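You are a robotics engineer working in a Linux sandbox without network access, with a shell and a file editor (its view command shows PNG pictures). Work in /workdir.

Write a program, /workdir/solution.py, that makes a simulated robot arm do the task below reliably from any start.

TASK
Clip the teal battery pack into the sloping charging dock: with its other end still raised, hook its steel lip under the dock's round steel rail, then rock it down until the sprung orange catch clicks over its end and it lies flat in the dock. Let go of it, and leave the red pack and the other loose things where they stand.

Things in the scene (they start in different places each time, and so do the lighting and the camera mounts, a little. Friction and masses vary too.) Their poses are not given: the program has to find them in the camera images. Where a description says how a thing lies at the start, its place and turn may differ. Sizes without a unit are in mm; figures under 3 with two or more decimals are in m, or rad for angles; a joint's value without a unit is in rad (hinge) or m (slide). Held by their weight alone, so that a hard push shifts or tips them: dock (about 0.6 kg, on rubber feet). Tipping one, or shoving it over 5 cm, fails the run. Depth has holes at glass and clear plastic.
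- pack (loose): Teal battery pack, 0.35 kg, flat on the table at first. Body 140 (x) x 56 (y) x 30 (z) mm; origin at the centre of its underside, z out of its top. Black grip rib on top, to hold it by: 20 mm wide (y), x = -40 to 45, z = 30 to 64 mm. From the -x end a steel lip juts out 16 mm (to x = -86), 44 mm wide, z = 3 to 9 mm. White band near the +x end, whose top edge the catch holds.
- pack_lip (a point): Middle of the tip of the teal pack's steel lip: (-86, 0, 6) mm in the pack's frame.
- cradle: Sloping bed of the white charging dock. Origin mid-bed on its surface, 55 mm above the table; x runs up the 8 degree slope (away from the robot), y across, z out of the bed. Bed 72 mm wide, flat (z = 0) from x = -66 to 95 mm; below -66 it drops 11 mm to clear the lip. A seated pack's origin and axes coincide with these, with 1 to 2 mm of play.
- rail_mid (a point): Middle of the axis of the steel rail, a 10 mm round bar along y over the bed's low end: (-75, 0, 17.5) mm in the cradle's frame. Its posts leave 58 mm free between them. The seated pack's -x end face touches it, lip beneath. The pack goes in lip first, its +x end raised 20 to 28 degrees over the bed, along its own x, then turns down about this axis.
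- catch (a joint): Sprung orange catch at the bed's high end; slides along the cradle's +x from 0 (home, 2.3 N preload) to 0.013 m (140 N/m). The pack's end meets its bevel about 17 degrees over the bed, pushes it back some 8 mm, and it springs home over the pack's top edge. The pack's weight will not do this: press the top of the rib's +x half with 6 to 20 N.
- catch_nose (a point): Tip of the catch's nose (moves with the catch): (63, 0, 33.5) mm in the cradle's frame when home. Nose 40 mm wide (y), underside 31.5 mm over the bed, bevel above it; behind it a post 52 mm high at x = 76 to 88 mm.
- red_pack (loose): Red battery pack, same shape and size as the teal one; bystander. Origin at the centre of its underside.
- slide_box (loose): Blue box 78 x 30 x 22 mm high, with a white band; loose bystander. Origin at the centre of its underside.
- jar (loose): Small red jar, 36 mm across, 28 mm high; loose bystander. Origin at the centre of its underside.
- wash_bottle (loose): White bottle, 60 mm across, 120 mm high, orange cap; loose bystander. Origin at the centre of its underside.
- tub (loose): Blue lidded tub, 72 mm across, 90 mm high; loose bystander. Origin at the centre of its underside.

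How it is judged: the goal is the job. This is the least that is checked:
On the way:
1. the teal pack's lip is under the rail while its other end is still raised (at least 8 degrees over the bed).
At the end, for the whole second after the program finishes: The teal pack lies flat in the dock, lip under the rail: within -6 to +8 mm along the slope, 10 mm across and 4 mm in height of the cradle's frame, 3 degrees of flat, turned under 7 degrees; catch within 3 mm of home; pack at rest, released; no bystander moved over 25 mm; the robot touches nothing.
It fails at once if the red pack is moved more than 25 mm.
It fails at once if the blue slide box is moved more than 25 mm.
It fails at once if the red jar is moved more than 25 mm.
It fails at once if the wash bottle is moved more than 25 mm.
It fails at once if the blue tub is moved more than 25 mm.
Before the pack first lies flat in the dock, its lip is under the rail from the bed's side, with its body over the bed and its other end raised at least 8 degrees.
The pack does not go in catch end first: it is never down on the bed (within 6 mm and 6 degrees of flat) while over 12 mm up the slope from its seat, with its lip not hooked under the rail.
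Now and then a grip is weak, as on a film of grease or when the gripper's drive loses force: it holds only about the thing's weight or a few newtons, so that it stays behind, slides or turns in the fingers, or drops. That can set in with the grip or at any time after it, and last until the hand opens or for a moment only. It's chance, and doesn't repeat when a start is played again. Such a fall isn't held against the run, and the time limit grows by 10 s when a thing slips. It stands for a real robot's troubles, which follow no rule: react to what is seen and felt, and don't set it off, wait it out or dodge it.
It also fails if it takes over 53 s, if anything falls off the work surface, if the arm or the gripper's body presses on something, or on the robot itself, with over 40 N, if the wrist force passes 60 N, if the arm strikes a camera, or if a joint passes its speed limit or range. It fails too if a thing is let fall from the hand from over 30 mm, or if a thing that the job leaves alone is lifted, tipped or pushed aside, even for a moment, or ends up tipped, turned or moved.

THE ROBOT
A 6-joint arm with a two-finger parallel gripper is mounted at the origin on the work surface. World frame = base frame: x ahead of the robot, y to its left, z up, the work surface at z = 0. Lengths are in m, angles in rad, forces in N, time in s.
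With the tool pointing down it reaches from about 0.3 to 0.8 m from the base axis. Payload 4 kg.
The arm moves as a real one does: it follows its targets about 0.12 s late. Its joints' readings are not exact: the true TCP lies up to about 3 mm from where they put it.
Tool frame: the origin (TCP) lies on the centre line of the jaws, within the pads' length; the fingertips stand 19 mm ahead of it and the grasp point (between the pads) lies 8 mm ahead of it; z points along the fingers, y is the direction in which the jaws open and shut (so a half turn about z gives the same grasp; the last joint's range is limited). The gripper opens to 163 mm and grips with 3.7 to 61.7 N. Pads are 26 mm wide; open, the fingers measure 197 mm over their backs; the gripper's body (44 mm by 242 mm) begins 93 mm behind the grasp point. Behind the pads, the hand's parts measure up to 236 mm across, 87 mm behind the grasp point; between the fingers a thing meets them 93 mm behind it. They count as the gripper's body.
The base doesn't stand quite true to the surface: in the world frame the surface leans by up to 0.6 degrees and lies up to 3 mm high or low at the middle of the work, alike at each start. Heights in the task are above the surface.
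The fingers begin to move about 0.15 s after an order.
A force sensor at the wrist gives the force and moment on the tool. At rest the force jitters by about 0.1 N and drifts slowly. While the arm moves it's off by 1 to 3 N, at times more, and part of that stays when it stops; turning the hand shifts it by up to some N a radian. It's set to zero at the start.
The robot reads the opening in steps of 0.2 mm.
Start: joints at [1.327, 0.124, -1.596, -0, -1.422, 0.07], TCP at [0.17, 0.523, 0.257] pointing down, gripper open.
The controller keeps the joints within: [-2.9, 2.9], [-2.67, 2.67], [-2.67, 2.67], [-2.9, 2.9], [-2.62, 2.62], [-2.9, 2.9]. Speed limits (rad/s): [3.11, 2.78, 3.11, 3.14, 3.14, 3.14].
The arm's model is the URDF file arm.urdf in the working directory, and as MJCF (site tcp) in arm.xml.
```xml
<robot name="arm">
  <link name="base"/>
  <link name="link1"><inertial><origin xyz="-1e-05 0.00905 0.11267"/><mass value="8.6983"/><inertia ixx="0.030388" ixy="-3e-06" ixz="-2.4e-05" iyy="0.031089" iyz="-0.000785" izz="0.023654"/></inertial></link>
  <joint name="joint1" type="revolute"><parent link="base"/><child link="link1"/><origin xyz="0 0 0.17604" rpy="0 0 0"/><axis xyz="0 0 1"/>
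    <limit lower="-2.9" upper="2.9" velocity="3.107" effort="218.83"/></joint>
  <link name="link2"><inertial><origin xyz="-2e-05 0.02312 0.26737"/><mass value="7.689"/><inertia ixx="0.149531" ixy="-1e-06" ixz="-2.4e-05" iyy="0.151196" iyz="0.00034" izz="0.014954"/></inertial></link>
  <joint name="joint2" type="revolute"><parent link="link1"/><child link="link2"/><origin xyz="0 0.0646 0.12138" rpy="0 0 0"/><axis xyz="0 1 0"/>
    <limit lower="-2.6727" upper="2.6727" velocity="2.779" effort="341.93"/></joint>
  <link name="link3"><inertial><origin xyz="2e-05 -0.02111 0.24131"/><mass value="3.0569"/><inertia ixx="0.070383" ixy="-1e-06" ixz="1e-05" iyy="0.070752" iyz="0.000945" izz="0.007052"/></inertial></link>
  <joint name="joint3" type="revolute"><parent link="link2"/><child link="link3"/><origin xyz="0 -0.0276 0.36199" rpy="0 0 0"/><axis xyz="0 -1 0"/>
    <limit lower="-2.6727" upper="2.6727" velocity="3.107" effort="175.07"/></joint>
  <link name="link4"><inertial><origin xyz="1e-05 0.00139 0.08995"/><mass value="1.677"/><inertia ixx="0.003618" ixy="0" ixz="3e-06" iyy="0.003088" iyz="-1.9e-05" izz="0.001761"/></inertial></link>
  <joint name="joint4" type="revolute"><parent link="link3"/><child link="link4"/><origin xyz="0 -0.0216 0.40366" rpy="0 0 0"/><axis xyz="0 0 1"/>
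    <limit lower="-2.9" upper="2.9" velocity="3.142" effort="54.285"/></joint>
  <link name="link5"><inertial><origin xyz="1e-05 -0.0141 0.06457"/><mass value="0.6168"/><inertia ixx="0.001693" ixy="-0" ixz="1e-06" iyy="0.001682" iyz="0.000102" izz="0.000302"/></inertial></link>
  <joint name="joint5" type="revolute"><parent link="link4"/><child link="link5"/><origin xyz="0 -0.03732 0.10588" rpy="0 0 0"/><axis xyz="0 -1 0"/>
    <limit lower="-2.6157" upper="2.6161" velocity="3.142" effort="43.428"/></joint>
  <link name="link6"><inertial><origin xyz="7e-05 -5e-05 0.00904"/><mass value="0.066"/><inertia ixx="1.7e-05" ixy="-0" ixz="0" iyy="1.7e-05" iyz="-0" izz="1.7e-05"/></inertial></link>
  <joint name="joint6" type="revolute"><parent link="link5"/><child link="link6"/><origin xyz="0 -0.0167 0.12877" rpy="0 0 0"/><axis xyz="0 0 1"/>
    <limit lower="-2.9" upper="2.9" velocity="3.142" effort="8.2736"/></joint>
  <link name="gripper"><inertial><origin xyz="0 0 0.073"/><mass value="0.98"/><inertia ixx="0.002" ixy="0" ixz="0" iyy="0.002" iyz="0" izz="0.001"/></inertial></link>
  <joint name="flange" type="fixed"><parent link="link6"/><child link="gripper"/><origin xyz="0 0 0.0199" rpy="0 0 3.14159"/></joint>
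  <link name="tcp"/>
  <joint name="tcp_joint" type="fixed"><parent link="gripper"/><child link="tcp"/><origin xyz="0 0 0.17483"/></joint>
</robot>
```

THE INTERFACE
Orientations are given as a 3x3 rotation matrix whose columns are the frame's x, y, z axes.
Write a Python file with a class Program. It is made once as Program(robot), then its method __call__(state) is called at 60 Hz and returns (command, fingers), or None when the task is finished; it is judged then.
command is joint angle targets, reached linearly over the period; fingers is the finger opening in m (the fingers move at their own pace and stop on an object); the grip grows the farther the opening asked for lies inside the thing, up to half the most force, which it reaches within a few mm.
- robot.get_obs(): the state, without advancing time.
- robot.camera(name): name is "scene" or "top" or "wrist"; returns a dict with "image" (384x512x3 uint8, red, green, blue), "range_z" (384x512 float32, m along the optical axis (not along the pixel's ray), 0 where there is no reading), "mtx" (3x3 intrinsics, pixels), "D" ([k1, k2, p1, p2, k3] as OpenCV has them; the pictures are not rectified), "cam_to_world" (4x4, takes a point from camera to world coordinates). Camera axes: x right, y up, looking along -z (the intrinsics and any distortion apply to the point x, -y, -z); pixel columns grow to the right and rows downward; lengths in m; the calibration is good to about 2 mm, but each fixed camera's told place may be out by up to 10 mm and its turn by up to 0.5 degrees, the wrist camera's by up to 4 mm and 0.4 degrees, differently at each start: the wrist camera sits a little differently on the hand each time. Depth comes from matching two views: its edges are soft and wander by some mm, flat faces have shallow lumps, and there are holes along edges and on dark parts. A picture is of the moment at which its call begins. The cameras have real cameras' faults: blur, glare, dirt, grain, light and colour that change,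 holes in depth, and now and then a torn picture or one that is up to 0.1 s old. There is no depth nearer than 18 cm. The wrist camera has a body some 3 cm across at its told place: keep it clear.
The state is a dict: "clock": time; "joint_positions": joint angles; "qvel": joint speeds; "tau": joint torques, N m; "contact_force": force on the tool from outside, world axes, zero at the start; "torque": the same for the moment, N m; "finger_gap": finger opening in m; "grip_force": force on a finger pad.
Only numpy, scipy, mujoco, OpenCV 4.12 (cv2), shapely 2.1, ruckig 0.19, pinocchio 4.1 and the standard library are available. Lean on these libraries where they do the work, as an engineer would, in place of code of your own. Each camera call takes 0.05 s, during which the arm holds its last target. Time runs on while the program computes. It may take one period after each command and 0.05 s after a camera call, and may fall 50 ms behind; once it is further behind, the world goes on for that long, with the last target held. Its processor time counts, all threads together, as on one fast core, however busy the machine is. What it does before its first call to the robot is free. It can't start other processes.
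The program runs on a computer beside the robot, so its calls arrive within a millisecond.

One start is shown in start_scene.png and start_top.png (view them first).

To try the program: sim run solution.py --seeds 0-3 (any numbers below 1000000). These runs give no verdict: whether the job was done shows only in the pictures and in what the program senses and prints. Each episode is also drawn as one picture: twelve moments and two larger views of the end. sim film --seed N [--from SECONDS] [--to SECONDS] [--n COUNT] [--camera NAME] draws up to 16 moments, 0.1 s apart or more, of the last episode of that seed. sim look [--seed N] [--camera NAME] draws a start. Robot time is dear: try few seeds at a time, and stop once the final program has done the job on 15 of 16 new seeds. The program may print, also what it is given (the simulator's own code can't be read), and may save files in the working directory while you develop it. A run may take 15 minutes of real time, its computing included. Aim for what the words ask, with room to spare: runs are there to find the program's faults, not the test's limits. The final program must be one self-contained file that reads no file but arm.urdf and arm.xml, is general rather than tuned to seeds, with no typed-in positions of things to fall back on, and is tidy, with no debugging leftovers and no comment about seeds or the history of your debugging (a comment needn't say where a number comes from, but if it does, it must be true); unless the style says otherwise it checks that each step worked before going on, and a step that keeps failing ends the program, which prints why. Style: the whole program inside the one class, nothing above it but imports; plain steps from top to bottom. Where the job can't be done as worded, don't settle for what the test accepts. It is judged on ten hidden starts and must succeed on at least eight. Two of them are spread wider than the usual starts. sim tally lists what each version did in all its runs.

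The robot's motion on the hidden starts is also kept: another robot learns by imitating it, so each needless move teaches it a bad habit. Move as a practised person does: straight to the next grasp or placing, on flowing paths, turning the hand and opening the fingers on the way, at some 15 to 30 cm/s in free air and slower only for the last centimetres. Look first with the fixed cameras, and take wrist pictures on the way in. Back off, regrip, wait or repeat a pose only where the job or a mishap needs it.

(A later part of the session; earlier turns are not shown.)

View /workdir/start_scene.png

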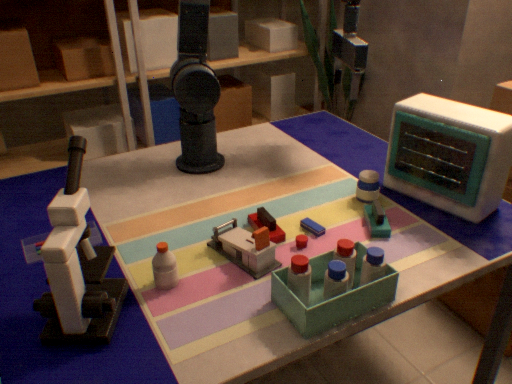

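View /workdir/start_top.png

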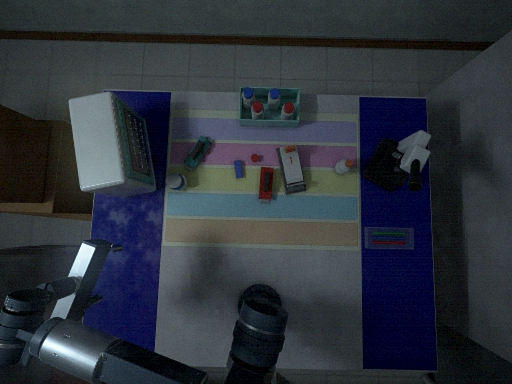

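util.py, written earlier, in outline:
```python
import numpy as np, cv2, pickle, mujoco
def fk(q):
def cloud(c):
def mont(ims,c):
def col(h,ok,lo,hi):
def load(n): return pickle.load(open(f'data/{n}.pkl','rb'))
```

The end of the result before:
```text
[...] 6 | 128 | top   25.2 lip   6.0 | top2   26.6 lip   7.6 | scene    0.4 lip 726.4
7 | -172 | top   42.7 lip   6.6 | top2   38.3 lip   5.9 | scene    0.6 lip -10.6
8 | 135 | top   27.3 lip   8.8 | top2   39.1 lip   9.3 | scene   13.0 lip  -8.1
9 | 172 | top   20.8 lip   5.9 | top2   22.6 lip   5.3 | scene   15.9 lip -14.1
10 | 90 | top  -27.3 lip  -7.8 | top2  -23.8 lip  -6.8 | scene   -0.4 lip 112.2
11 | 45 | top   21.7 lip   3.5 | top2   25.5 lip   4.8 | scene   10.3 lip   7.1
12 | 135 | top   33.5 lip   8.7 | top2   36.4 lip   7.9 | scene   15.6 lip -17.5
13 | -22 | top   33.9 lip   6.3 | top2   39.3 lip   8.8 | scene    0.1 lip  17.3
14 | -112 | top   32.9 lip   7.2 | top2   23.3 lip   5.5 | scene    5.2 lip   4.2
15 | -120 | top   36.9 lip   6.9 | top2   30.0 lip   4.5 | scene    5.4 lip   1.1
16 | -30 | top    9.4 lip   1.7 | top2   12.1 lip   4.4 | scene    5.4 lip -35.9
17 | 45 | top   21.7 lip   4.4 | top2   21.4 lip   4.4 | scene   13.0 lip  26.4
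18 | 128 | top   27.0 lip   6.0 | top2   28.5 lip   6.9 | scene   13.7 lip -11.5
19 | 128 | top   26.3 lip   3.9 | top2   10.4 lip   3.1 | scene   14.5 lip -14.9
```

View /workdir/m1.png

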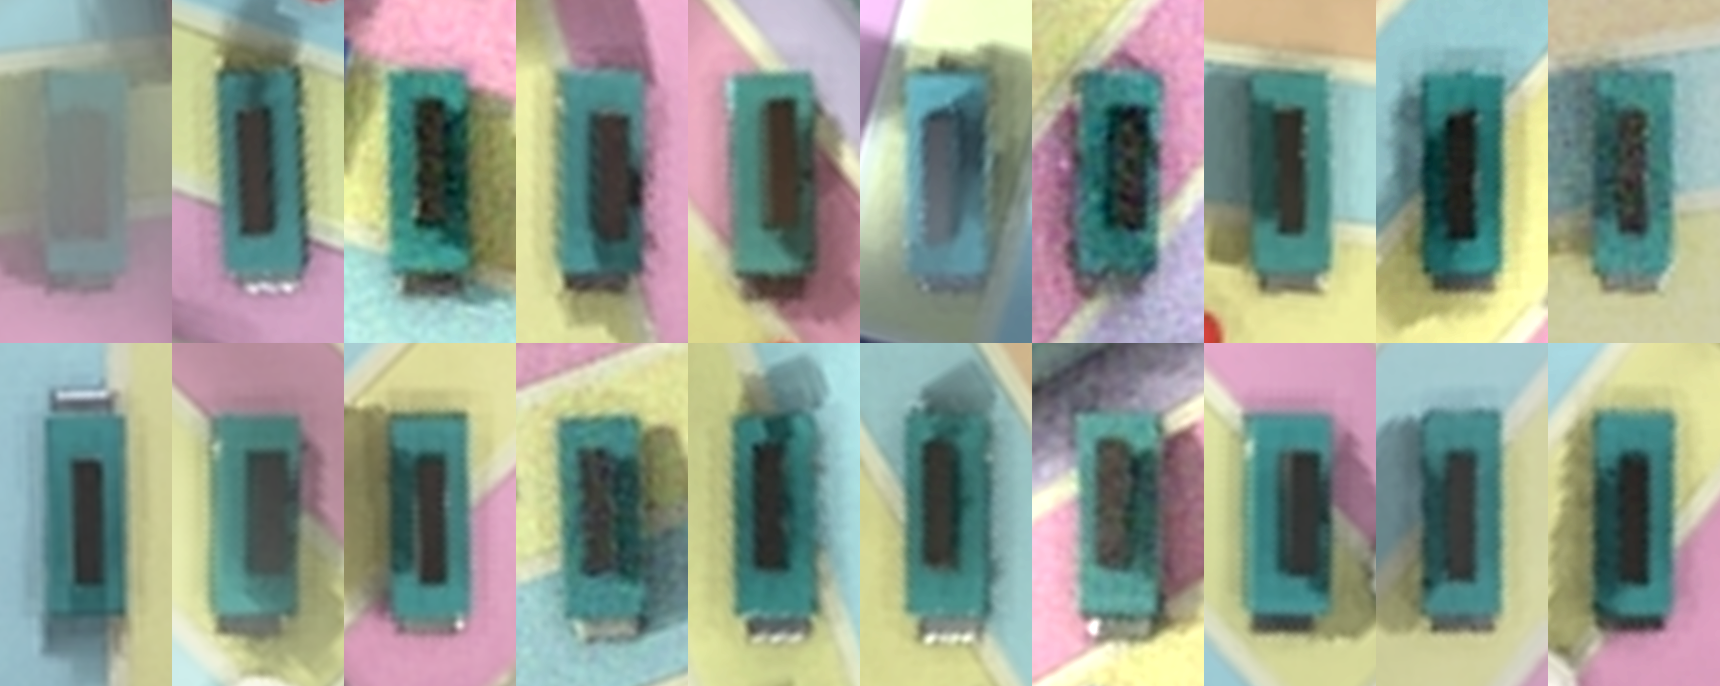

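```bash
cd /workdir; cat > solution.py <<'E'
from collections import deque
from types import SimpleNamespace

import cv2
import mujoco
import numpy as np
from scipy.optimize import least_squares
from scipy.spatial.transform import Rotation


class Program:
    """Clips the teal battery pack into the charging dock.

    The job is one generator, job(), that yields once per control period. Things have 4x4 poses.
    The hand's path is a sum of overlapping smooth strokes in (x, y, z, spin, pitch, roll), where
    spin is the hand's heading less its bearing from the base: about what the last joint turns.
    """

    class Mishap(Exception):
        """A step did not work; the job goes on from where the pack then is."""

    class GiveUp(Exception):
        """The job cannot go on."""

    DT = 1 / 60
    LAG = 0.12
    SPEED, TURN_RATE, RAMP = 0.28, 1.9, 0.5
    JOINT_LIMIT = np.array([2.87, 2.64, 2.64, 2.87, 2.59, 2.87])
    SPIN_LIMIT = 2.86
    SIDE_OFFSET = 0.0386                     # of the TCP from the plane of the first joint
    OPEN, SHUT = 0.050, 0.006

    # The tool in the pack's frame: on the rib's +x half, the camera towards the +x end.
    GRASP = np.array([[1, 0, 0, 0.010], [0, -1, 0, 0], [0, 0, -1, 0.057], [0, 0, 0, 1.0]])
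    RAIL = np.array([-0.075, 0, 0.0175])     # in the cradle's frame, and in the seated pack's
    SLOPE, BED_HEIGHT = np.radians(8), 0.055
    HOOK_ANGLE = np.radians(25)

    # Shapes seen from above: blocks (x from, x to, half width, added height, slope),
    # and one flat face (x from, x to, half width, z) for the exact fit.
    PACK = SimpleNamespace(
        blocks=[(-0.070, 0.070, 0.028, 0.030, 0), (-0.040, 0.045, 0.010, 0.034, 0),
                (-0.086, -0.070, 0.022, 0.009, 0)],
        face=(-0.070, 0.070, 0.028, 0.030), thickness=0.030, extent=(0.098, 0.040))
    DOCK = SimpleNamespace(
        blocks=[(-0.065, 0.094, 0.036, 0.055, 0.1405), (-0.095, -0.065, 0.036, 0.033, 0),
                (-0.082, -0.072, 0.038, 0.034, 0), (0.061, 0.081, 0.020, 0.048, 0)],
        face=(-0.066, 0.095, 0.036, 0.0), thickness=None, extent=(0.110, 0.050))
    CELL, MAP_REACH = 0.004, 0.95

    def __init__(self, robot):
        self.model = mujoco.MjModel.from_xml_path("arm.xml")
        self.data = mujoco.MjData(self.model)
        self.robot = robot
        self.rays = {}
        self.forces = deque(maxlen=12)
        self.strokes = []
        self.give = np.zeros(3)              # offset by which the hand yields to contact
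        self.lead = 0.0
        self.opening = self.OPEN
        self.held = None                     # the pack in the tool's frame, while it is gripped
        self.steps = self.job()

    def __call__(self, state):
        self.state = state
        self.forces.append(np.array(state["contact_force"]))
        try:
            next(self.steps)
        except StopIteration:
            return None
        except self.GiveUp as why:
            print(f"Giving up: {why}")
            return None
        target = self.to_pose(self.path(self.now + self.DT + self.lead))
        target[:3, 3] += self.give
        self.joints = self.solve(target)
        return self.joints, self.opening

    # ------------------------------------------------------------------ the job

    def job(self):
        self.joints = np.array(self.state["joint_positions"])
        self.origin = self.to_vector(self.tool())
        yield from self.survey()
        for _ in range(4):
            try:
                hooked = self.is_hooked()
                yield from self.pick()
                if not hooked:
                    yield from self.carry()
                yield from self.hook()
                yield from self.rock()
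            except self.Mishap as why:
                print(f"{self.now:.1f} s: {why}")
                yield from self.recover()
            yield from self.release()
            if (yield from self.inspect()):
                print("The pack is clipped in.")
                return
        raise self.GiveUp("the pack is still not clipped in after four tries")

    def survey(self):
        """Finds the dock, the teal pack and whatever stands in the way, with the fixed cameras."""
        for name in ("top", "top", "scene", "top"):
            view = yield from self.picture(name)
            heights = self.height_map(view)
            docks = self.search(heights, self.DOCK, 1)
            packs = self.search(heights, self.PACK, 2)
            if not docks or not packs:
                continue
            views = [view, (yield from self.picture("scene"))]
            tints = [sum(self.teal_tint(v, self.standing(view, p)) for v in views) for p in packs]
            if max(tints) > 0:
                break
        else:
            raise self.GiveUp("the dock and the teal pack are not both to be seen")

        self.dock = self.dock_pose(view, self.outline(view, self.DOCK, docks[0], (0.007, 0.003))[0])
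        fits = [self.outline(view, self.PACK, packs[np.argmax(tints)] + [0, 0, turn], (0.007, 0.003))
                for turn in (0, np.pi)]
        self.pack = self.standing(view, min(fits, key=lambda fit: fit[1])[0])
        self.free_spot = self.pack

        heights = np.nan_to_num(heights)
        cells = np.stack(np.indices(heights.shape), -1) * self.CELL - self.MAP_REACH
        local = (cells - self.pack[:2, 3]) @ self.pack[:2, :2]
        heights[(np.abs(local) < self.PACK.extent).all(-1)] = 0
        heights[np.linalg.norm(cells - self.origin[:2], axis=-1) < 0.2] = 0
        self.obstacles = cv2.dilate(cv2.medianBlur(heights, 3), np.ones((9, 9)))
        self.state = self.robot.get_obs()

    def pick(self):
        """Comes down on the rib, correcting the aim from wrist pictures, and grips it."""
        self.opening = self.OPEN
        above = self.pack @ self.GRASP @ self.shift(z=-0.11)
        end = self.travel(above, self.hand_points())
        seen = []
        yield from self.until(end - 0.3)
        for _ in range(4):
            pack = self.refine_pack((yield from self.picture("wrist")))
            if pack is not None:
                seen.append(pack)
                break
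            yield from self.until(self.now + 0.2)
        else:
            raise self.Mishap("the pack is not where it was seen")

        if pack[:3, 0] @ self.pack[:3, 0] < 0:
            yield from self.until(self.stroke(pack @ self.GRASP @ self.shift(z=-0.11), rewind=True) - 0.3)
        self.pack = pack
        end = self.stroke(self.pack @ self.GRASP, duration=1.0)
        yield from self.until(end - 0.62)
        pack = self.refine_pack((yield from self.picture("wrist")))
        if pack is not None and pack[:3, 0] @ self.pack[:3, 0] > 0:
            # A late picture, taken on the way down, shows the pack too low.
            pack[2, 3] = max(pack[2, 3], self.pack[2, 3])
            self.pack = pack
            end = self.stroke(self.pack @ self.GRASP, duration=max(end - self.now, 0.4))

        rest = self.force(12)
        while self.now < end - 0.08:
            if self.force(3)[2] - rest[2] > 10:
                raise self.Mishap("the fingers met something on the way down")
            yield from self.tick()
        self.opening = self.SHUT
        while self.state["grip_force"] < 2 or self.state["finger_gap"] > 0.0215:
            if self.now > end + 1.0 or self.state["finger_gap"] < 0.015:
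                raise self.Mishap("the fingers did not close on the rib")
            yield from self.tick()

        # The jaws centre and square the rib; the rest of the pack's pose is as it lay.
        lay = np.linalg.inv(self.tool()) @ self.pack
        pitch = np.arctan2(-lay[2, 0], lay[0, 0])
        self.held = self.turn("y", pitch) @ self.turn("x", np.pi)
        self.held[:3, 3] = lay[0, 3], 0, lay[2, 3]
        self.anchor = None
        self.check_hold((yield from self.picture("wrist")))

    def carry(self):
        """Carries the pack in from the side of the dock, measuring the dock as it comes into view."""
        side = np.sign((np.linalg.inv(self.dock) @ self.tool())[1, 3])
        beside = self.dock @ self.shift(-0.020, 0.108 * side, 0.135) @ self.turn("y", -0.2) @ self.turn("x", np.pi)
        entry = self.hooking(back=0.040, up=0.012)
        end = self.travel(beside, np.vstack([self.hand_points(), self.pack_points()]), onward=entry)
        beside[2, 3] = entry[2, 3] = self.path(np.inf)[2]
        self.stroke(entry, start=end - 0.33, duration=1.05)

        seen = []
        for moment in (-0.27, -0.12, 0.03, None, None, None):
            if moment is None:
                yield from self.until(self.stroke(beside) + self.LAG)
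            else:
                yield from self.until(end + moment)
            view = yield from self.picture("wrist")
            dock = self.refine_dock(view)
            if dock is None:
                continue
            # Late and torn pictures mislead: two have to agree.
            twin = [other for other in seen if self.apart(dock, other) < 0.0025]
            if twin:
                self.dock = self.between(dock, twin[-1])
                break
            seen.append(dock)
        else:
            raise self.Mishap("the dock could not be measured")
        yield from self.tick()
        self.check_hold(view)
        entry = self.hooking(back=0.040, up=0.012)
        entry[2, 3] = max(entry[2, 3], beside[2, 3])
        arrival = max(end + 0.72, self.now + (0.6 if moment is not None else 1.0))
        self.stroke(entry, duration=arrival - self.now)
        yield from self.until(arrival - 0.4)

    def hook(self):
        """Slides the lip under the rail, along the pack's length, until the end face meets the rail."""
        for up in (0.0, -0.0025, 0.0025):
            self.check_hold((yield from self.picture("wrist")))
            start = min(0.020, self.hook_error()[0])
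            end = self.stroke(self.hooking(back=start, up=up), speed=0.15)
            yield from self.until(end - 0.1)
            end = self.stroke(self.hooking(back=-0.003, up=up), duration=0.4 + start / 0.025)
            yield from self.until(self.now + 0.25)
            rest = self.force(6)
            axes = (self.dock @ self.turn("y", -self.HOOK_ANGLE))[:3, :3]
            while self.now < end + self.LAG:
                push = (self.force(3) - rest) @ axes
                self.give += axes[:, 2] * self.dead_band(push[2], 1.5) * 0.004 * self.DT
                if push[0] > 2.5:
                    break
                yield from self.tick()
            self.stay(self.tool())
            self.rest = rest
            if self.hook_error()[0] < 0.005:
                return
            print(f"{self.now:.1f} s: the lip did not pass under the rail")
            yield from self.until(self.stroke(self.hooking(back=0.022), speed=0.1))
        raise self.Mishap("the lip will not go under the rail")

    def rock(self):
        """Turns the pack down about the rail and presses until the catch has sprung home."""
        along, _, normal = self.dock[:3, :3].T
        offset = self.tool()[:3, 3] - self.hooking()[:3, 3]
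        slide = offset @ along
        begin, duration = self.now, 1.5
        while self.now < begin + duration:
            share = self.progress(self.now - begin, duration)
            push = self.force(3) - self.rest
            slide = np.clip(slide + self.dead_band(push @ along, 1.5) * 0.002 * self.DT, -0.005, 0.005)
            if push @ normal > 18:
                break
            pose = self.hooking(angle=(1 - share) * self.HOOK_ANGLE)
            pose[:3, 3] += slide * along + (1 - share) * (offset - (offset @ along) * along)
            self.stay(pose)
            yield from self.tick()

        for press in (9, 17):
            while (self.force(2) - self.rest) @ normal < press and self.give @ normal > -0.015:
                self.give -= normal * 0.012 * self.DT
                yield from self.tick()
            view = yield from self.picture("wrist")
            if self.catch_is_home(view, self.tool() @ self.held):
                return
        raise self.Mishap("the catch has not clicked over the pack")

    def recover(self):
        """Stops, and sets the pack down if it is in the fingers and not resting in the dock."""
        held, self.held = self.held, None
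        yield from self.halt()
        if held is None or self.state["finger_gap"] < 0.015:
            return
        self.pack = self.tool() @ held
        if self.is_hooked():
            return
        down = self.free_spot @ self.GRASP
        if np.linalg.norm(down[:2, 3] - self.tool()[:2, 3]) > 0.01:
            points = np.vstack([self.hand_points(), self.pack_points() + [0, 0, 0.015]])
            yield from self.until(self.travel(down @ self.shift(z=-0.10), points) - 0.25, self.is_empty)
        if not self.is_empty():
            rest = self.force(12)
            end = self.stroke(down, speed=0.1)
            yield from self.until(end + self.LAG, lambda: self.is_empty() or self.force(3)[2] - rest[2] > 8)
        yield from self.halt()
        self.pack = self.tool() @ np.linalg.inv(self.GRASP)

    def release(self):
        """Opens the fingers and draws the hand back along them."""
        if self.held is not None:
            self.pack = self.tool() @ self.held
        self.held = None
        self.opening = self.OPEN
        self.stroke(self.tool(), duration=0.25)
        yield from self.until(self.now + 1.0, lambda: self.state["finger_gap"] > 0.024)
        clear = self.tool() @ self.shift(z=-0.09)
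        yield from self.until(self.stroke(clear) + self.LAG)

    def inspect(self):
        """Looks where the pack lies now; true if it is clipped in."""
        for _ in range(2):
            view = yield from self.picture("wrist")
            pack = self.find_pack(view)
            if pack is not None:
                self.pack = pack
                seat = np.linalg.inv(self.dock) @ pack
                flat = seat[2, 2] > np.cos(np.radians(3)) and abs(seat[2, 3]) < 0.005
                if flat and np.linalg.norm(seat[:2, 3]) < 0.02:
                    if self.catch_is_home(view, pack):
                        return True
                    continue
                return False
        raise self.GiveUp("the pack is not to be seen lying rib up")

    # ------------------------------------------------------------------ the pack in the hand

    def hooking(self, back=0.0, up=0.0, angle=HOOK_ANGLE):
        """Tool pose that holds the pack turned about the rail, then moved along its own x and z."""
        pivot = self.shift(*self.RAIL)
        pack = self.dock @ pivot @ self.turn("y", -angle) @ np.linalg.inv(pivot) @ self.shift(back, 0, up)
        return pack @ np.linalg.inv(self.held)

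    def hook_error(self):
        """How far the pack is from hooked, along its own axes."""
        pack = self.pack if self.held is None else self.tool() @ self.held
        return self.RAIL - self.apply(np.linalg.inv(pack) @ self.dock, self.RAIL)

    def is_hooked(self):
        back, across, up = self.hook_error()
        in_line = self.pack[:3, 1] @ self.dock[:3, 1] > np.cos(0.15)
        return in_line and -0.005 < back < 0.016 and abs(across) < 0.009 and abs(up) < 0.008

    def is_empty(self):
        return self.state["finger_gap"] < 0.015

    def check_hold(self, view):
        """Measures the pack in the fingers, and takes account of any slip."""
        fit = self.fit_face(view, self.PACK, view.tool @ self.held, (0.02, 0.003, 0.01, 0.004, 0.1, 0.01),
                            (0.009, 0.005, 0.003, 0.002), in_hand=True)
        if fit is None:
            raise self.Mishap("the pack has slipped in the fingers")
        held = np.linalg.inv(view.tool) @ fit
        if self.anchor is None:
            self.anchor = held
            self.held[:2, 3] += (self.apply(held, [0.05, 0, 0.03]) - self.apply(self.held, [0.05, 0, 0.03]))[:2]
        elif self.apart(held, self.anchor) > 0.003:
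            self.held = held @ np.linalg.inv(self.anchor) @ self.held
            self.anchor = held
            print(f"{self.now:.1f} s: the pack has shifted in the fingers")
            if self.apart(self.held, np.linalg.inv(self.GRASP)) > 0.015:
                raise self.Mishap("the pack has slipped in the fingers")

    def hand_points(self):
        """Points on the underside of the hand, in the tool's frame."""
        body = [(x, y, -0.079) for x in (-0.022, 0.022) for y in np.linspace(-0.121, 0.121, 9)]
        return np.array(body + [(0, -0.04, 0.019), (0, 0, 0.019), (0, 0.04, 0.019), (0.08, -0.022, -0.135)])

    def pack_points(self):
        """Points on the underside of the gripped pack, in the tool's frame."""
        under = [(x, y, 0) for x in np.linspace(-0.086, 0.07, 7) for y in (-0.028, 0, 0.028)]
        return self.apply(np.linalg.inv(self.GRASP), under)

    # ------------------------------------------------------------------ seeing

    def picture(self, name):
        """Takes a picture; the target leads a little first, because it is held during the call."""
        self.lead = 0.025
        yield from self.tick()
        self.lead = 0.0
        tool = self.tool()
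        shot = self.robot.camera(name)
        self.state = self.robot.get_obs()
        return self.develop(name, shot, tool)

    def develop(self, name, shot, tool):
        """Turns a camera's reading into world points and the table's plane."""
        view = SimpleNamespace(image=shot["image"], depth=shot["range_z"], tool=tool,
                               matrix=np.array(shot["mtx"]), distortion=np.array(shot["D"], float),
                               pose=np.array(shot["cam_to_world"]) @ np.diag([1, -1, -1, 1]))
        if name not in self.rays:
            pixels = np.indices(view.depth.shape, np.float32)[::-1].reshape(2, -1).T
            flat = cv2.undistortPoints(pixels[:, None].copy(), view.matrix, view.distortion)
            self.rays[name] = np.dstack([flat.reshape(*view.depth.shape, 2), np.ones_like(view.depth)])
        view.points = cv2.transform(self.rays[name] * view.depth[..., None], view.pose[:3])
        view.points[view.depth <= 0] = np.nan

        points = view.points[::5, ::5].reshape(-1, 3)
        points = points[(np.abs(points[:, 2]) < 0.04) & (np.hypot(points[:, 0], points[:, 1]) < 0.85)]
        view.table = np.zeros(3)
        if len(points) > 200:
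            basis = np.c_[points[:, :2], np.ones(len(points))]
            view.table[2] = np.median(points[:, 2])
            for band in (0.02, 0.01, 0.005, 0.004):
                near = np.abs(basis @ view.table - points[:, 2]) < band
                view.table = np.linalg.lstsq(basis[near], points[near, 2], rcond=None)[0]
        return view

    def project(self, view, points):
        local = self.apply(np.linalg.inv(view.pose), points)
        x, y = local[..., 0] / local[..., 2], local[..., 1] / local[..., 2]
        k1, k2, p1, p2, k3 = view.distortion
        r2 = np.minimum(x * x + y * y, 1.5)
        radial = 1 + r2 * (k1 + r2 * (k2 + r2 * k3))
        bent = np.stack([x * radial + 2 * p1 * x * y + p2 * (r2 + 2 * x * x),
                         y * radial + 2 * p2 * x * y + p1 * (r2 + 2 * y * y)], -1)
        return (bent * np.diag(view.matrix)[:2] + view.matrix[:2, 2]).astype(np.float32)

    def colours(self, view, points):
        """Colours at a 2-d array of world points."""
        pixels = self.project(view, points)
        return cv2.remap(view.image, pixels, None, cv2.INTER_LINEAR, borderMode=cv2.BORDER_REPLICATE).astype(float)

    def above_table(self, view, stride):
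        """The picture's points, with z measured from the table."""
        points = view.points[::stride, ::stride].reshape(-1, 3)
        points = points[np.isfinite(points[:, 2])]
        points[:, 2] -= points[:, :2] @ view.table[:2] + view.table[2]
        return points

    def height_map(self, view):
        points = self.above_table(view, 1)
        reach = np.hypot(points[:, 0], points[:, 1])
        points = points[(reach > 0.2) & (reach < self.MAP_REACH - 0.01) & (np.abs(points[:, 2] - 0.2) < 0.23)]
        size = round(2 * self.MAP_REACH / self.CELL)
        heights = np.full((size, size), np.nan, np.float32)
        np.fmax.at(heights, self.cell(points), points[:, 2])
        return heights

    def cell(self, points):
        index = np.rint((points[..., :2] + self.MAP_REACH) / self.CELL).astype(int)
        index = np.clip(index, 0, round(2 * self.MAP_REACH / self.CELL) - 1)
        return index[..., 0], index[..., 1]

    def relief(self, shape, x, y, blur):
        """The shape's height over the table, with softened edges."""
        def within(v, low, high):
            return (np.tanh(0.85 * (v - low) / blur) - np.tanh(0.85 * (v - high) / blur)) / 2
        return sum((height + slope * x) * within(x, x0, x1) * within(y, -half, half)
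                   for x0, x1, half, height, slope in shape.blocks)

    def search(self, heights, shape, count):
        """The best matches (x, y, heading) of a shape in a height map, within the arm's reach."""
        x, y = np.meshgrid(np.linspace(-1, 1, 17) * shape.extent[0], np.linspace(-1, 1, 9) * shape.extent[1])
        x, y = x.ravel(), y.ravel()
        wanted = self.relief(shape, x, y, 0.003).astype(np.float32)
        i, j = np.nonzero(np.abs(heights - self.relief(shape, 0.0, 0.0, 0.003)) < 0.018)
        centres = np.c_[i, j] * self.CELL - self.MAP_REACH
        keep = (np.linalg.norm(centres, axis=1) < 0.82) & ((i + j) % 2 == 0)
        centres, start = centres[keep], (i * len(heights) + j)[keep]
        if not len(centres):
            return []
        headings = np.radians(np.arange(-180, 180, 10))
        costs = []
        for heading in headings:
            c, s = np.cos(heading), np.sin(heading)
            steps = np.rint((c * x - s * y) / self.CELL) * len(heights) + np.rint((s * x + c * y) / self.CELL)
            miss = np.minimum(np.abs(heights.ravel()[start[:, None] + steps.astype(int)] - wanted), 0.03)
            known = np.isfinite(miss)
            costs.append((np.where(known, miss, 0).sum(1) + 0.3) / (known.sum(1) + 10))
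        best, heading = np.min(costs, 0), headings[np.argmin(costs, 0)]
        found = []
        while len(found) < count and best.min() < 0.0125:
            k = best.argmin()
            found.append(np.r_[centres[k], heading[k]])
            best[np.linalg.norm(centres - centres[k], axis=1) < 0.055] = np.inf
        return found

    def outline(self, view, shape, guess, blurs, stride=1):
        """Fits a shape standing on the table to the points about it; gives (x, y, heading) and the misfit."""
        def local(place):
            c, s = np.cos(place[2]), np.sin(place[2])
            x, y = points[:, 0] - place[0], points[:, 1] - place[1]
            return c * x + s * y, c * y - s * x

        points = self.above_table(view, stride)
        x, y = local(guess)
        points = points[(np.abs(x) < shape.extent[0] + 0.015) & (np.abs(y) < shape.extent[1] + 0.015)]
        if len(points) < 100:
            return guess, np.inf
        for blur in blurs:
            fit = least_squares(lambda place: self.relief(shape, *local(place), blur) - points[:, 2], guess,
                                loss="soft_l1", f_scale=0.004, x_scale=[0.01, 0.01, 0.1], ftol=2e-3, max_nfev=10)
            guess = fit.x
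        return guess, fit.cost

    def standing(self, view, place):
        """Pose of a thing standing on the table at (x, y, heading)."""
        up = np.r_[-view.table[:2], 1]
        up /= np.linalg.norm(up)
        return self.frame([np.cos(place[2]), np.sin(place[2]), 0], up,
                          [*place[:2], view.table @ [*place[:2], 1]])

    def dock_pose(self, view, place):
        return self.standing(view, place) @ self.shift(z=self.BED_HEIGHT) @ self.turn("y", -self.SLOPE)

    def teal_tint(self, view, pack):
        """Above zero for a teal pack, below for a red one."""
        top = np.stack(np.meshgrid(np.linspace(-0.065, 0.065, 20), np.linspace(-0.022, 0.022, 8), 0.028), -1)
        red, green, blue = self.colours(view, self.apply(pack, top[:, :, 0])).mean((0, 1))
        return (green - red) / (red + green + blue + 1)

    def fit_face(self, view, shape, pose, spread, reaches, in_hand=False):
        """Fits the shape's flat face to the depth on it and to its edges in depth and colour.

        spread is how far the pose may be out (three shifts, three turns, in its own frame) and
        reaches how far each round looks for the edges. Gives None if too little of it is seen.
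        """
        x0, x1, half, top = shape.face
        xs, ys = np.arange(x0 + 0.005, x1 - 0.004, 0.003), np.arange(0.005 - half, half - 0.004, 0.002)
        face = np.stack(np.meshgrid(xs, ys, top), -1)[:, :, 0]
        if in_hand:
            xs = xs[xs > 0.027]
        edge = np.array([(x, s * half, top) for s in (-1, 1) for x in xs] + [(x, y, top) for x in (x0, x1) for y in ys])
        out = np.repeat([(0, -1, 0), (0, 1, 0), (-1, 0, 0), (1, 0, 0)], [len(xs), len(xs), len(ys), len(ys)], 0)
        along = np.cross([0, 0, 1], out)
        # Wide holes in the depth are the hand and its shadow.
        hidden = cv2.erode((view.depth <= 0).astype(np.uint8), np.ones((27, 27)))
        hidden = cv2.dilate(hidden, np.ones((33, 33))) * (not in_hand)

        def look(image, points, border):
            pixels = self.project(view, self.apply(pose, points))
            return cv2.remap(image, pixels, None, cv2.INTER_NEAREST, borderValue=border)

        moved = np.zeros(6)
        for reach in reaches:
            back = np.linalg.inv(pose)
            eye = self.apply(back, view.pose[:3, 3])
            points = self.apply(back, look(view.points, face, (np.nan,) * 3)).reshape(-1, 3)
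            points = points[np.abs(points[:, 2] - top) < reach]
            if len(points) < (0 if in_hand else 100):
                return None
            level = np.median(points[:, 2]) if len(points) else top
            steps = np.arange(-reach - 0.002, reach + 0.0021, 0.0004)

            # In depth, an edge is where a line across it leaves the face's plane.
            lines = edge[:, None] + steps[:, None] * out[:, None]
            on_face = np.abs(self.apply(back, look(view.points, lines, (np.nan,) * 3))[..., 2] - level) < 0.0025
            last = np.cumsum(on_face - 0.5, 1).argmax(1)
            sharp = (last > 2) & (last < len(steps) - 4) & ~look(hidden, lines, 1).any(1) & (not in_hand)
            marks = [(edge[sharp], steps[last[sharp]] + 0.0008, sharp)]

            # In colour only the silhouette is sure: the bottom edge of a side that faces the camera.
            facing = ((eye - edge) * out).sum(1) > 0
            rim = edge - np.outer(facing, [0, 0, shape.thickness or 0])
            lines = rim[:, None] + steps[:, None] * out[:, None]
            colour = sum(self.colours(view, self.apply(pose, lines + d * along[:, None])) for d in (-0.001, 0, 0.001))
            change = np.linalg.norm(colour[:, 3:] - colour[:, :-3], axis=2) / 3
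            middle = steps[:-3] + 0.0006
            peak = (change * np.exp(-0.5 * (middle / reach) ** 2)).argmax(1)
            sharp = (change[np.arange(len(peak)), peak] > 7) & ~look(hidden, lines, 1).any(1)
            sharp &= ~facing | (shape.thickness is not None)
            marks.append((rim[sharp], middle[peak[sharp]], sharp))

            where = np.vstack([mark[0] for mark in marks])
            index = np.concatenate([np.flatnonzero(mark[2]) for mark in marks])
            normals = np.cross(along[index], where - eye)
            normals /= np.linalg.norm(normals, axis=1, keepdims=True)
            misses = np.concatenate([mark[1] for mark in marks]) * (normals * out[index]).sum(1)
            normals = np.vstack([normals, np.tile([0, 0, 1], (len(points), 1))])
            rows = np.c_[normals, np.cross(np.vstack([where, points]), normals)]
            misses = np.r_[misses, points[:, 2] - top]
            trust = np.r_[np.ones(len(where)), np.full(len(points), 0.3)] / 0.002 ** 2
            prior = 1 / np.square(spread)
            step = np.zeros(6)
            for scale in (reach / 2, reach / 3, reach / 4, reach / 4):
                weights = trust / (1 + ((misses - rows @ step) / scale) ** 2) ** 1.5
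                step = np.linalg.solve((rows.T * weights) @ rows + np.diag(prior),
                                       (rows.T * weights) @ misses - prior * moved)
            moved += step
            pose = pose @ self.shift(*step[:3]) @ self.turn("xyz", step[3:])

        good = np.unique(index[np.abs(misses - rows @ step)[:len(index)] < 0.0012])
        ends = np.count_nonzero(out[good, 0])
        return pose if ends >= 10 and len(good) - ends >= (12 if in_hand else 30) else None

    def refine_dock(self, view):
        guess = np.r_[self.dock[:2, 3], np.arctan2(self.dock[1, 0], self.dock[0, 0])]
        place, _ = self.outline(view, self.DOCK, guess, (0.008, 0.003), stride=6)
        return self.fit_face(view, self.DOCK, self.dock_pose(view, place), (0.01, 0.01, 0.01, 0.002, 0.002, 0.1),
                             (0.006, 0.003, 0.002))

    def refine_pack(self, view):
        """The pack's pose from a wrist picture, given roughly where it lies."""
        if self.pack[2, 2] < 0.995 or self.pack[2, 3] > 0.02:
            return self.find_pack(view)
        guess = np.r_[self.pack[:2, 3], np.arctan2(self.pack[1, 0], self.pack[0, 0])]
        place, _ = self.outline(view, self.PACK, guess, (0.008, 0.003), stride=5)
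        pack = self.fit_face(view, self.PACK, self.standing(view, place), (0.01, 0.01, 0.01, 0.002, 0.002, 0.1),
                             (0.005, 0.002))
        return None if pack is None else self.lip_last(view, pack)

    def find_pack(self, view):
        """The pack's pose from the teal points of a wrist picture, at any tilt with its rib up."""
        colour = cv2.blur(view.image, (5, 5))[::2, ::2].astype(np.float32)
        points = view.points[::2, ::2]
        red, green, blue = colour.transpose(2, 0, 1)
        teal = (green - red > 0.06 * colour.sum(2)) & (green > 0.7 * blue)
        raised = points[..., 2] - points[..., :2] @ view.table[:2] - view.table[2] > 0.012
        count, labels = cv2.connectedComponents(cv2.dilate((teal & raised).astype(np.uint8), np.ones((5, 5))))
        blobs = [points[(labels == k) & teal & raised] for k in np.flatnonzero(np.bincount(labels.ravel())[1:] > 300) + 1]
        for blob in sorted(blobs, key=lambda b: np.linalg.norm(b.mean(0)[:2] - self.pack[:2, 3]))[:3]:
            corners = blob[np.random.default_rng(0).integers(len(blob), size=(3, 60))]
            normals = np.cross(corners[1] - corners[0], corners[2] - corners[0])
            normals /= np.linalg.norm(normals, axis=1, keepdims=True) + 1e-12
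            near = np.abs(blob @ normals.T - (normals * corners[0]).sum(1)) < 0.0015
            top = blob[near[:, (near.sum(0) * (np.abs(normals[:, 2]) > 0.7)).argmax()]]
            if len(top) < 100:
                continue
            axes = np.linalg.svd(top - top.mean(0), full_matrices=False)[2]
            plane = self.frame(axes[0], axes[2] * np.sign(axes[2, 2]), top.mean(0))
            centre, size, angle = cv2.minAreaRect(self.apply(np.linalg.inv(plane), top)[:, :2].astype(np.float32))
            if not (0.042 < min(size) < 0.07 and 0.08 < max(size) < 0.155):
                continue
            guess = plane @ self.shift(*centre, -0.030) @ self.turn("z", np.radians(angle + 90 * (size[0] < size[1])))
            if guess[:3, 0] @ self.pack[:3, 0] < 0:
                guess = guess @ self.turn("z", np.pi)
            slack = max(0.138 - max(size), 0) / 2
            fits = [self.fit_face(view, self.PACK, guess @ self.shift(x), (0.01, 0.01, 0.01, 0.05, 0.05, 0.1),
                                  (0.006, 0.003, 0.002)) for x in (-slack, slack)]
            fits = [fit for fit in fits if fit is not None]
            if fits:
                return self.lip_last(view, min(fits, key=lambda fit: self.rib_misfit(view, fit)))
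        return None

    def rib_misfit(self, view, pack):
        """Share of the points at the height of the rib's top that are not on it."""
        x, y, z = self.apply(np.linalg.inv(pack), view.points[::2, ::2]).reshape(-1, 3).T
        x = x[(np.abs(x) < 0.09) & (np.abs(y) < 0.012) & (np.abs(z - 0.064) < 0.003)]
        return np.mean(np.abs(x - 0.0025) > 0.0435) if len(x) else 1.0

    def lip_last(self, view, pack):
        """Turns a pose end for end if the lip and the rib show it to be the wrong way round."""
        x, y, z = self.apply(np.linalg.inv(pack), view.points[::2, ::2]).reshape(-1, 3).T
        lip = (np.abs(np.abs(x) - 0.080) < 0.005) & (np.abs(y) < 0.019)
        rib = (np.abs(np.abs(x) - 0.043) < 0.002) & (np.abs(y) < 0.009) & (np.abs(z - 0.064) < 0.004)
        votes = np.sign(x) * (1.0 * rib + (lip & (np.abs(z) < 0.003)) - (lip & (np.abs(z - 0.009) < 0.003)))
        return pack @ self.turn("z", np.pi) if np.nansum(votes) < -12 else pack

    def catch_is_home(self, view, pack):
        """True if the catch's orange nose is seen over the pack's top."""
        xs = np.arange(0.052, 0.078, 0.0005)
        strip = np.stack(np.meshgrid(xs, np.linspace(-0.012, 0.012, 9), 0.0335), -1)[:, :, 0]
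        red, green, blue = np.median(self.colours(view, self.apply(pack, strip)), 0).T
        warmth = (red - blue) / (red + green + blue + 1)
        low, high = np.percentile(warmth, (10, 85))
        nose = xs[np.cumsum((low + high) / 2 - warmth).argmax()]
        return high - low > 0.1 and nose < 0.0665

    # ------------------------------------------------------------------ moving

    @property
    def now(self):
        return self.state["clock"]

    def force(self, count):
        return np.mean(list(self.forces)[-count:], 0)

    def tick(self):
        """One control period, minding the grip."""
        yield
        if self.held is not None and self.is_empty():
            raise self.Mishap("the pack has left the fingers")

    def until(self, moment, stop=lambda: False):
        while self.now < moment and not stop():
            yield from self.tick()

    def progress(self, time, duration):
        """Share of a stroke done: an even speed between two smooth ramps."""
        ramp = min(self.RAMP, duration / 2)
        time = np.clip(time, 0, duration)

        def run(t):
            u = np.clip(t / ramp, 0, 1)
            return ramp * (u ** 3 - u ** 4 / 2) + np.maximum(t - ramp, 0)
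        return (run(time) - run(time - duration + ramp)) / (duration - ramp)

    def path(self, time, more=()):
        return self.origin + sum(np.multiply.outer(self.progress(time - start, duration), step)
                                 for start, duration, step in [*self.strokes, *more])

    def duration(self, step, speed=SPEED):
        cruise = max(np.linalg.norm(step[:3]) / speed, np.linalg.norm(step[3:]) / self.TURN_RATE, 0.03)
        return cruise + min(self.RAMP, np.sqrt(cruise * self.RAMP))

    def step_to(self, pose, rewind):
        """Step from the path's end to a pose; rewind lets the spin go the long way round, if it must."""
        end, goal = self.path(np.inf), self.to_vector(pose)
        centre = np.arcsin(self.SIDE_OFFSET / np.hypot(*goal[:2]))
        near = centre if rewind else end[3]
        goal[3] = near + (goal[3] - near + np.pi) % (2 * np.pi) - np.pi
        goal[3] = np.clip(goal[3], centre - self.SPIN_LIMIT, centre + self.SPIN_LIMIT)
        return goal - end

    def stroke(self, pose, start=None, duration=None, speed=SPEED, rewind=False):
        """Adds a stroke that makes the path end at a pose; gives the time at which it ends."""
        self.origin = self.origin + sum(step for at, length, step in self.strokes if at + length <= self.now)
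        self.strokes = [(at, length, step) for at, length, step in self.strokes if at + length > self.now]
        step = self.step_to(pose, rewind)
        step[:3] -= self.give
        start = self.now if start is None else start
        duration = duration or self.duration(step, speed)
        self.strokes.append((start, duration, step))
        return start + duration

    def travel(self, pose, points, onward=None):
        """Crosses to a pose, no higher than is needed for points of the tool's frame to clear everything.

        If the path is to go onward at the same height, it stays at that height. Gives the time it ends.
        """
        step = self.step_to(pose, rewind=True)
        across, upward = step * [1, 1, 0, 1, 1, 1], np.eye(6)[2]
        crossing = self.duration(across)
        beyond = None if onward is None else (self.step_to(onward, rewind=True) - step) * [1, 1, 0, 1, 1, 1]
        plans = []
        for extra in np.arange(0, 0.121, 0.015):
            rise = step[2] + extra
            for wait in (0.0, 0.3, 0.45, 0.6) if rise > 0 else (0.0,):
                end = self.now + wait + crossing
                lift = self.duration(rise * upward) if rise > 0 else crossing
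                plan = [(self.now, lift, rise * upward), (self.now + wait, crossing, across)]
                if onward is None and extra:
                    sink = self.duration(extra * upward)
                    plan.append((end - sink / 2, sink, -extra * upward))
                ahead = plan + ([] if onward is None else [(end - 0.33, 1.05, beyond)])
                plans.append((self.intrusion(ahead, points), plan))
                if plans[-1][0] <= 0:
                    break
            if plans[-1][0] <= 0:
                break
        least = min(depth for depth, _ in plans)
        plan = next(plan for depth, plan in plans if depth <= least + 0.002)
        self.strokes += plan
        return max(start + duration for start, duration, _ in plan)

    def intrusion(self, plan, points):
        """How far a plan takes points of the tool's frame into the margin over the things on the table."""
        path = self.path(np.arange(self.now, max(at + length for at, length, _ in plan), 0.06), plan)
        world = points @ self.rotation(path).transpose(0, 2, 1) + path[:, None, :3]
        strayed = np.linalg.norm(world[..., :2] - world[0, :, :2], axis=-1)
        depth = self.obstacles[self.cell(world)] + np.minimum(strayed * 2, 0.022) - world[..., 2]
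        return np.max(depth[strayed > 0.006], initial=0)

    def stay(self, pose):
        self.origin = self.path(np.inf) + self.step_to(pose, rewind=False)
        self.strokes, self.give = [], np.zeros(3)

    def halt(self):
        """Brakes smoothly from whatever the hand is doing."""
        here = self.path(self.now)
        speed = (self.path(self.now + self.DT) - here) / self.DT
        self.origin = here + np.r_[self.give, 0, 0, 0] - speed * 0.125
        self.strokes, self.give = [(self.now - 0.25, 0.5, speed * 0.25)], np.zeros(3)
        yield from self.until(self.now + 0.25 + self.LAG)

    def tool(self, joints=None):
        self.data.qpos[:] = self.state["joint_positions"] if joints is None else joints
        mujoco.mj_kinematics(self.model, self.data)
        pose = self.shift(*self.data.site_xpos[0])
        pose[:3, :3] = self.data.site_xmat[0].reshape(3, 3)
        return pose

    def solve(self, target):
        """Joint angles for a tool pose, near the last ones and within the joints' ranges and speeds."""
        joints, jacobian = self.joints.copy(), np.zeros((6, 6))
        for _ in range(3):
            pose = self.tool(joints)
            mujoco.mj_comPos(self.model, self.data)
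            mujoco.mj_jacSite(self.model, self.data, jacobian[:3], jacobian[3:], 0)
            error = np.r_[target[:3, 3] - pose[:3, 3], Rotation.from_matrix(target[:3, :3] @ pose[:3, :3].T).as_rotvec()]
            joints += np.linalg.solve(jacobian.T @ jacobian + 1e-5 * np.eye(6), jacobian.T @ error)
        most = 2.4 * (max(self.now - self.commanded, self.DT) + self.lead)
        self.commanded = self.now
        return np.clip(self.joints + np.clip(joints - self.joints, -most, most), -self.JOINT_LIMIT, self.JOINT_LIMIT)

    commanded = 0.0

    # ------------------------------------------------------------------ geometry

    @staticmethod
    def rotation(vector):
        x, y, _, spin, pitch, roll = vector.T
        return Rotation.from_euler("ZYX", np.stack([spin + np.arctan2(y, x), -pitch, np.pi + roll], -1)).as_matrix()

    def to_pose(self, vector):
        pose = self.shift(*vector[:3])
        pose[:3, :3] = self.rotation(vector)
        return pose

    @staticmethod
    def to_vector(pose):
        heading, dip, roll = Rotation.from_matrix(pose[:3, :3] * [1, -1, -1]).as_euler("ZYX")
        return np.r_[pose[:3, 3], heading - np.arctan2(pose[1, 3], pose[0, 3]), -dip, roll]

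    @staticmethod
    def shift(x=0.0, y=0.0, z=0.0):
        pose = np.eye(4)
        pose[:3, 3] = x, y, z
        return pose

    @staticmethod
    def turn(axes, angles):
        pose = np.eye(4)
        pose[:3, :3] = Rotation.from_euler(axes, angles).as_matrix()
        return pose

    def frame(self, ahead, up, origin):
        left = np.cross(up, ahead)
        left /= np.linalg.norm(left)
        pose = self.shift(*origin)
        pose[:3, :3] = np.c_[np.cross(left, up), left, up]
        return pose

    @staticmethod
    def apply(pose, points):
        return np.asarray(points) @ pose[:3, :3].T + pose[:3, 3]

    def apart(self, a, b):
        """The larger of the distances between two poses at the pack's two ends."""
        ends = [self.RAIL, -self.RAIL]
        return np.linalg.norm(self.apply(a, ends) - self.apply(b, ends), axis=1).max()

    def between(self, a, b):
        pose = (a + b) / 2
        return self.frame(pose[:3, 0], pose[:3, 2] / np.linalg.norm(pose[:3, 2]), pose[:3, 3])

    @staticmethod
    def dead_band(value, band):
        return value - np.clip(value, -band, band)
E
cat > off.py <<'E'
from util import *
import time, solution
from solution import Program
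def desc(T):
    if T is None: return None
    from scipy.spatial.transform import Rotation as R
    return np.r_[T[:3,3]*1000,R.from_matrix(T[:3,:3]).as_euler('ZYX',True)].round(1)
class Rob:
    def __init__(s,d): s.d=d
    def camera(s,n): return s.d[n]
    def get_obs(s): return s.d['st']
def surveyed(i):
    d=load(f's{i}'); p=Program(Rob(d)); p.state=d['st']; p.origin=p.to_vector(p.tool())
    for _ in p.survey(): pass
    return p
if __name__=='__main__':
    for i in range(20):
        t=time.process_time(); p=surveyed(i); print(i,round(time.process_time()-t,2),desc(p.dock),desc(p.pack))
    p=surveyed(3); cv2.imwrite('m1.png',cv2.resize(col(p.obstacles,p.obstacles>-1,0,.3)[::-1,::-1],None,fx=2,fy=2))
    pics,log=load('e')
    for i,c in enumerate(pics):
        t=time.process_time(); v=p.develop('wrist',c,fk(c['st']['joint_positions'])); t1=time.process_time()
        if c['name'] in 'dm' or i==11: r=p.refine_dock(v); print(i,'dock',desc(r),round(t1-t,3),round(time.process_time()-t1,3))
        if c['name']=='p':
            r=p.refine_pack(v); t2=time.process_time(); print(i,'pack',desc(r),round(t2-t1,3),desc(p.find_pack(v)),round(time.process_time()-t2,3))
        if c['name'] in 'gm':
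            t1=time.process_time();r=p.fit_face(v,p.PACK,v.tool@np.linalg.inv(p.GRASP),(0.02, 0.003, 0.01, 0.004, 0.1, 0.01),(0.009, 0.005, 0.003, 0.002),True)
            print(i,'held',r is not None and desc(np.linalg.inv(r)@v.tool@p.turn('x',np.pi)),round(time.process_time()-t1,3))
E
OMP_NUM_THREADS=1 OPENBLAS_NUM_THREADS=1 python3 off.py
```

View /workdir/m1.png

```text
0 0.14 [ 527.2 -184.8   62.1  -14.8   -7.6    0.3] [570.7 113.7   8.6 172.9  -0.3  -0.3]
1 0.15 [531.8  -1.   54.6  12.2  -7.7   0.7] [ 560.2 -131.5   -2.  -161.1   -0.2   -0.7]
2 0.15 [631.  198.3  63.5 -12.7  -7.9   0.3] [545.1  16.5   7.5  17.5  -0.1   0.3]
3 0.16 [566.  -77.7  60.9   1.3  -7.7  -0.1] [ 600.2 -284.2    6.1   72.8    0.2    0.3]
4 0.16 [604.  302.2  51.3 -13.4  -7.6   0.3] [657.8   4.   -5.8  50.1  -0.1   0.4]
5 0.18 [ 574.5 -265.3   50.6   -6.4   -7.7    0.2] [540.3 299.9  -1.7 -74.3   0.3  -0.2]
6 0.16 [ 532.1 -283.3   59.5   -4.    -7.9   -0. ] [656.3 164.3   4.1 130.4  -0.1   0.1]
7 0.17 [ 616.1 -164.8   56.    -8.6   -8.2    0.2] [ 445.9  -18.6    0.9 -171.7    0.2   -0.2]
8 0.17 [433.4 342.6  66.6   9.1  -7.8   0.2] [ 485.5 -170.1   10.3  132.8   -0.2    0.1]
9 0.16 [ 424.7 -285.8   58.8    7.4   -7.9    0.2] [463.4 -65.8   4.4 170.4  -0.1  -0.2]
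10 0.17 [ 426.8 -315.4   54.1  -11.9   -7.6    0.5] [ 458.8 -106.6    1.1  -90.2    0.6   -0.3]
11 0.17 [439.9 316.9  60.2 -12.5  -7.5   0.1] [ 566.  -295.3    2.    43.1    0.3    0.5]
12 0.17 [ 546.3 -280.1   51.1  -10.    -7.9    0.5] [ 583.6 -115.1   -2.5  135.4   -0.3   -0.3]
13 0.15 [ 512.8 -168.1   60.1   -8.    -8.3    0.5] [511.6  81.    7.  -20.8  -0.2   0.5]
14 0.16 [642.9  67.2  56.9  10.6  -7.8   0.2] [ 497.3 -155.8    1.9 -109.1    0.    -0.2]
15 0.15 [463.1 199.6  64.  -12.4  -7.4   0.3] [ 456.5 -261.7    5.7 -121.6    0.1   -0.7]
16 0.16 [ 533.2 -335.7   57.4   -3.7   -7.8   -0.1] [664.3  -1.6   1.2 -31.4   0.1  -0.2]
17 0.15 [573.2 252.2  57.8  -4.3  -7.5   0.4] [ 564.6 -279.5   -0.9   46.8   -0.     0.6]
18 0.16 [525.5 285.3  49.9 -13.5  -7.7   0.5] [ 497.5 -194.2   -9.6  129.7   -0.6   -0.2]
19 0.14 [625.9   0.7  54.2 -11.9  -7.9   0.3] [ 573.3 -200.    -2.   128.7   -0.3   -0.2]
0 dock [563.3 -66.8  58.3   2.5  -7.7   0.6] 0.018 0.016
1 dock [563.5 -67.4  58.4   2.6  -7.7   0.7] 0.003 0.015
2 dock [563.5 -66.8  57.8   2.8  -7.7   0.8] 0.003 0.016
3 dock [562.  -67.3  58.1   2.6  -7.7   0.5] 0.003 0.016
4 dock None 0.003 0.017
5 pack [ 598.2 -274.7    1.8   72.8   -0.1    0.5] 0.014 [ 598.2 -274.7    1.8   72.7   -0.1    0.5] 0.022
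6 pack [ 598.5 -274.8    1.8   72.8   -0.1    0.5] 0.012 [ 598.3 -274.6    1.8   72.7   -0.3    0.6] 0.022
7 pack None 0.013 [ 591.1 -301.3    1.9 -106.2    0.    -0.7] 0.021
8 held [14.  -0.1 55.5  0.   1.4 -0. ] 0.007
9 held [13.5 -0.1 55.5  0.   1.  -0. ] 0.007
10 dock [562.2 -67.8  58.7   2.5  -7.7   0.3] 0.003 0.017
10 held [13.5 -0.5 55.1  0.   0.8 -0. ] 0.007
11 dock [562.3 -67.9  58.7   2.5  -7.7   0.2] 0.003 0.017
11 held [14.  -0.5 55.5  0.   1.6  0. ] 0.007
12 held [-6.8 -0.1 50.5  0.  -5.4 -0. ] 0.007
```

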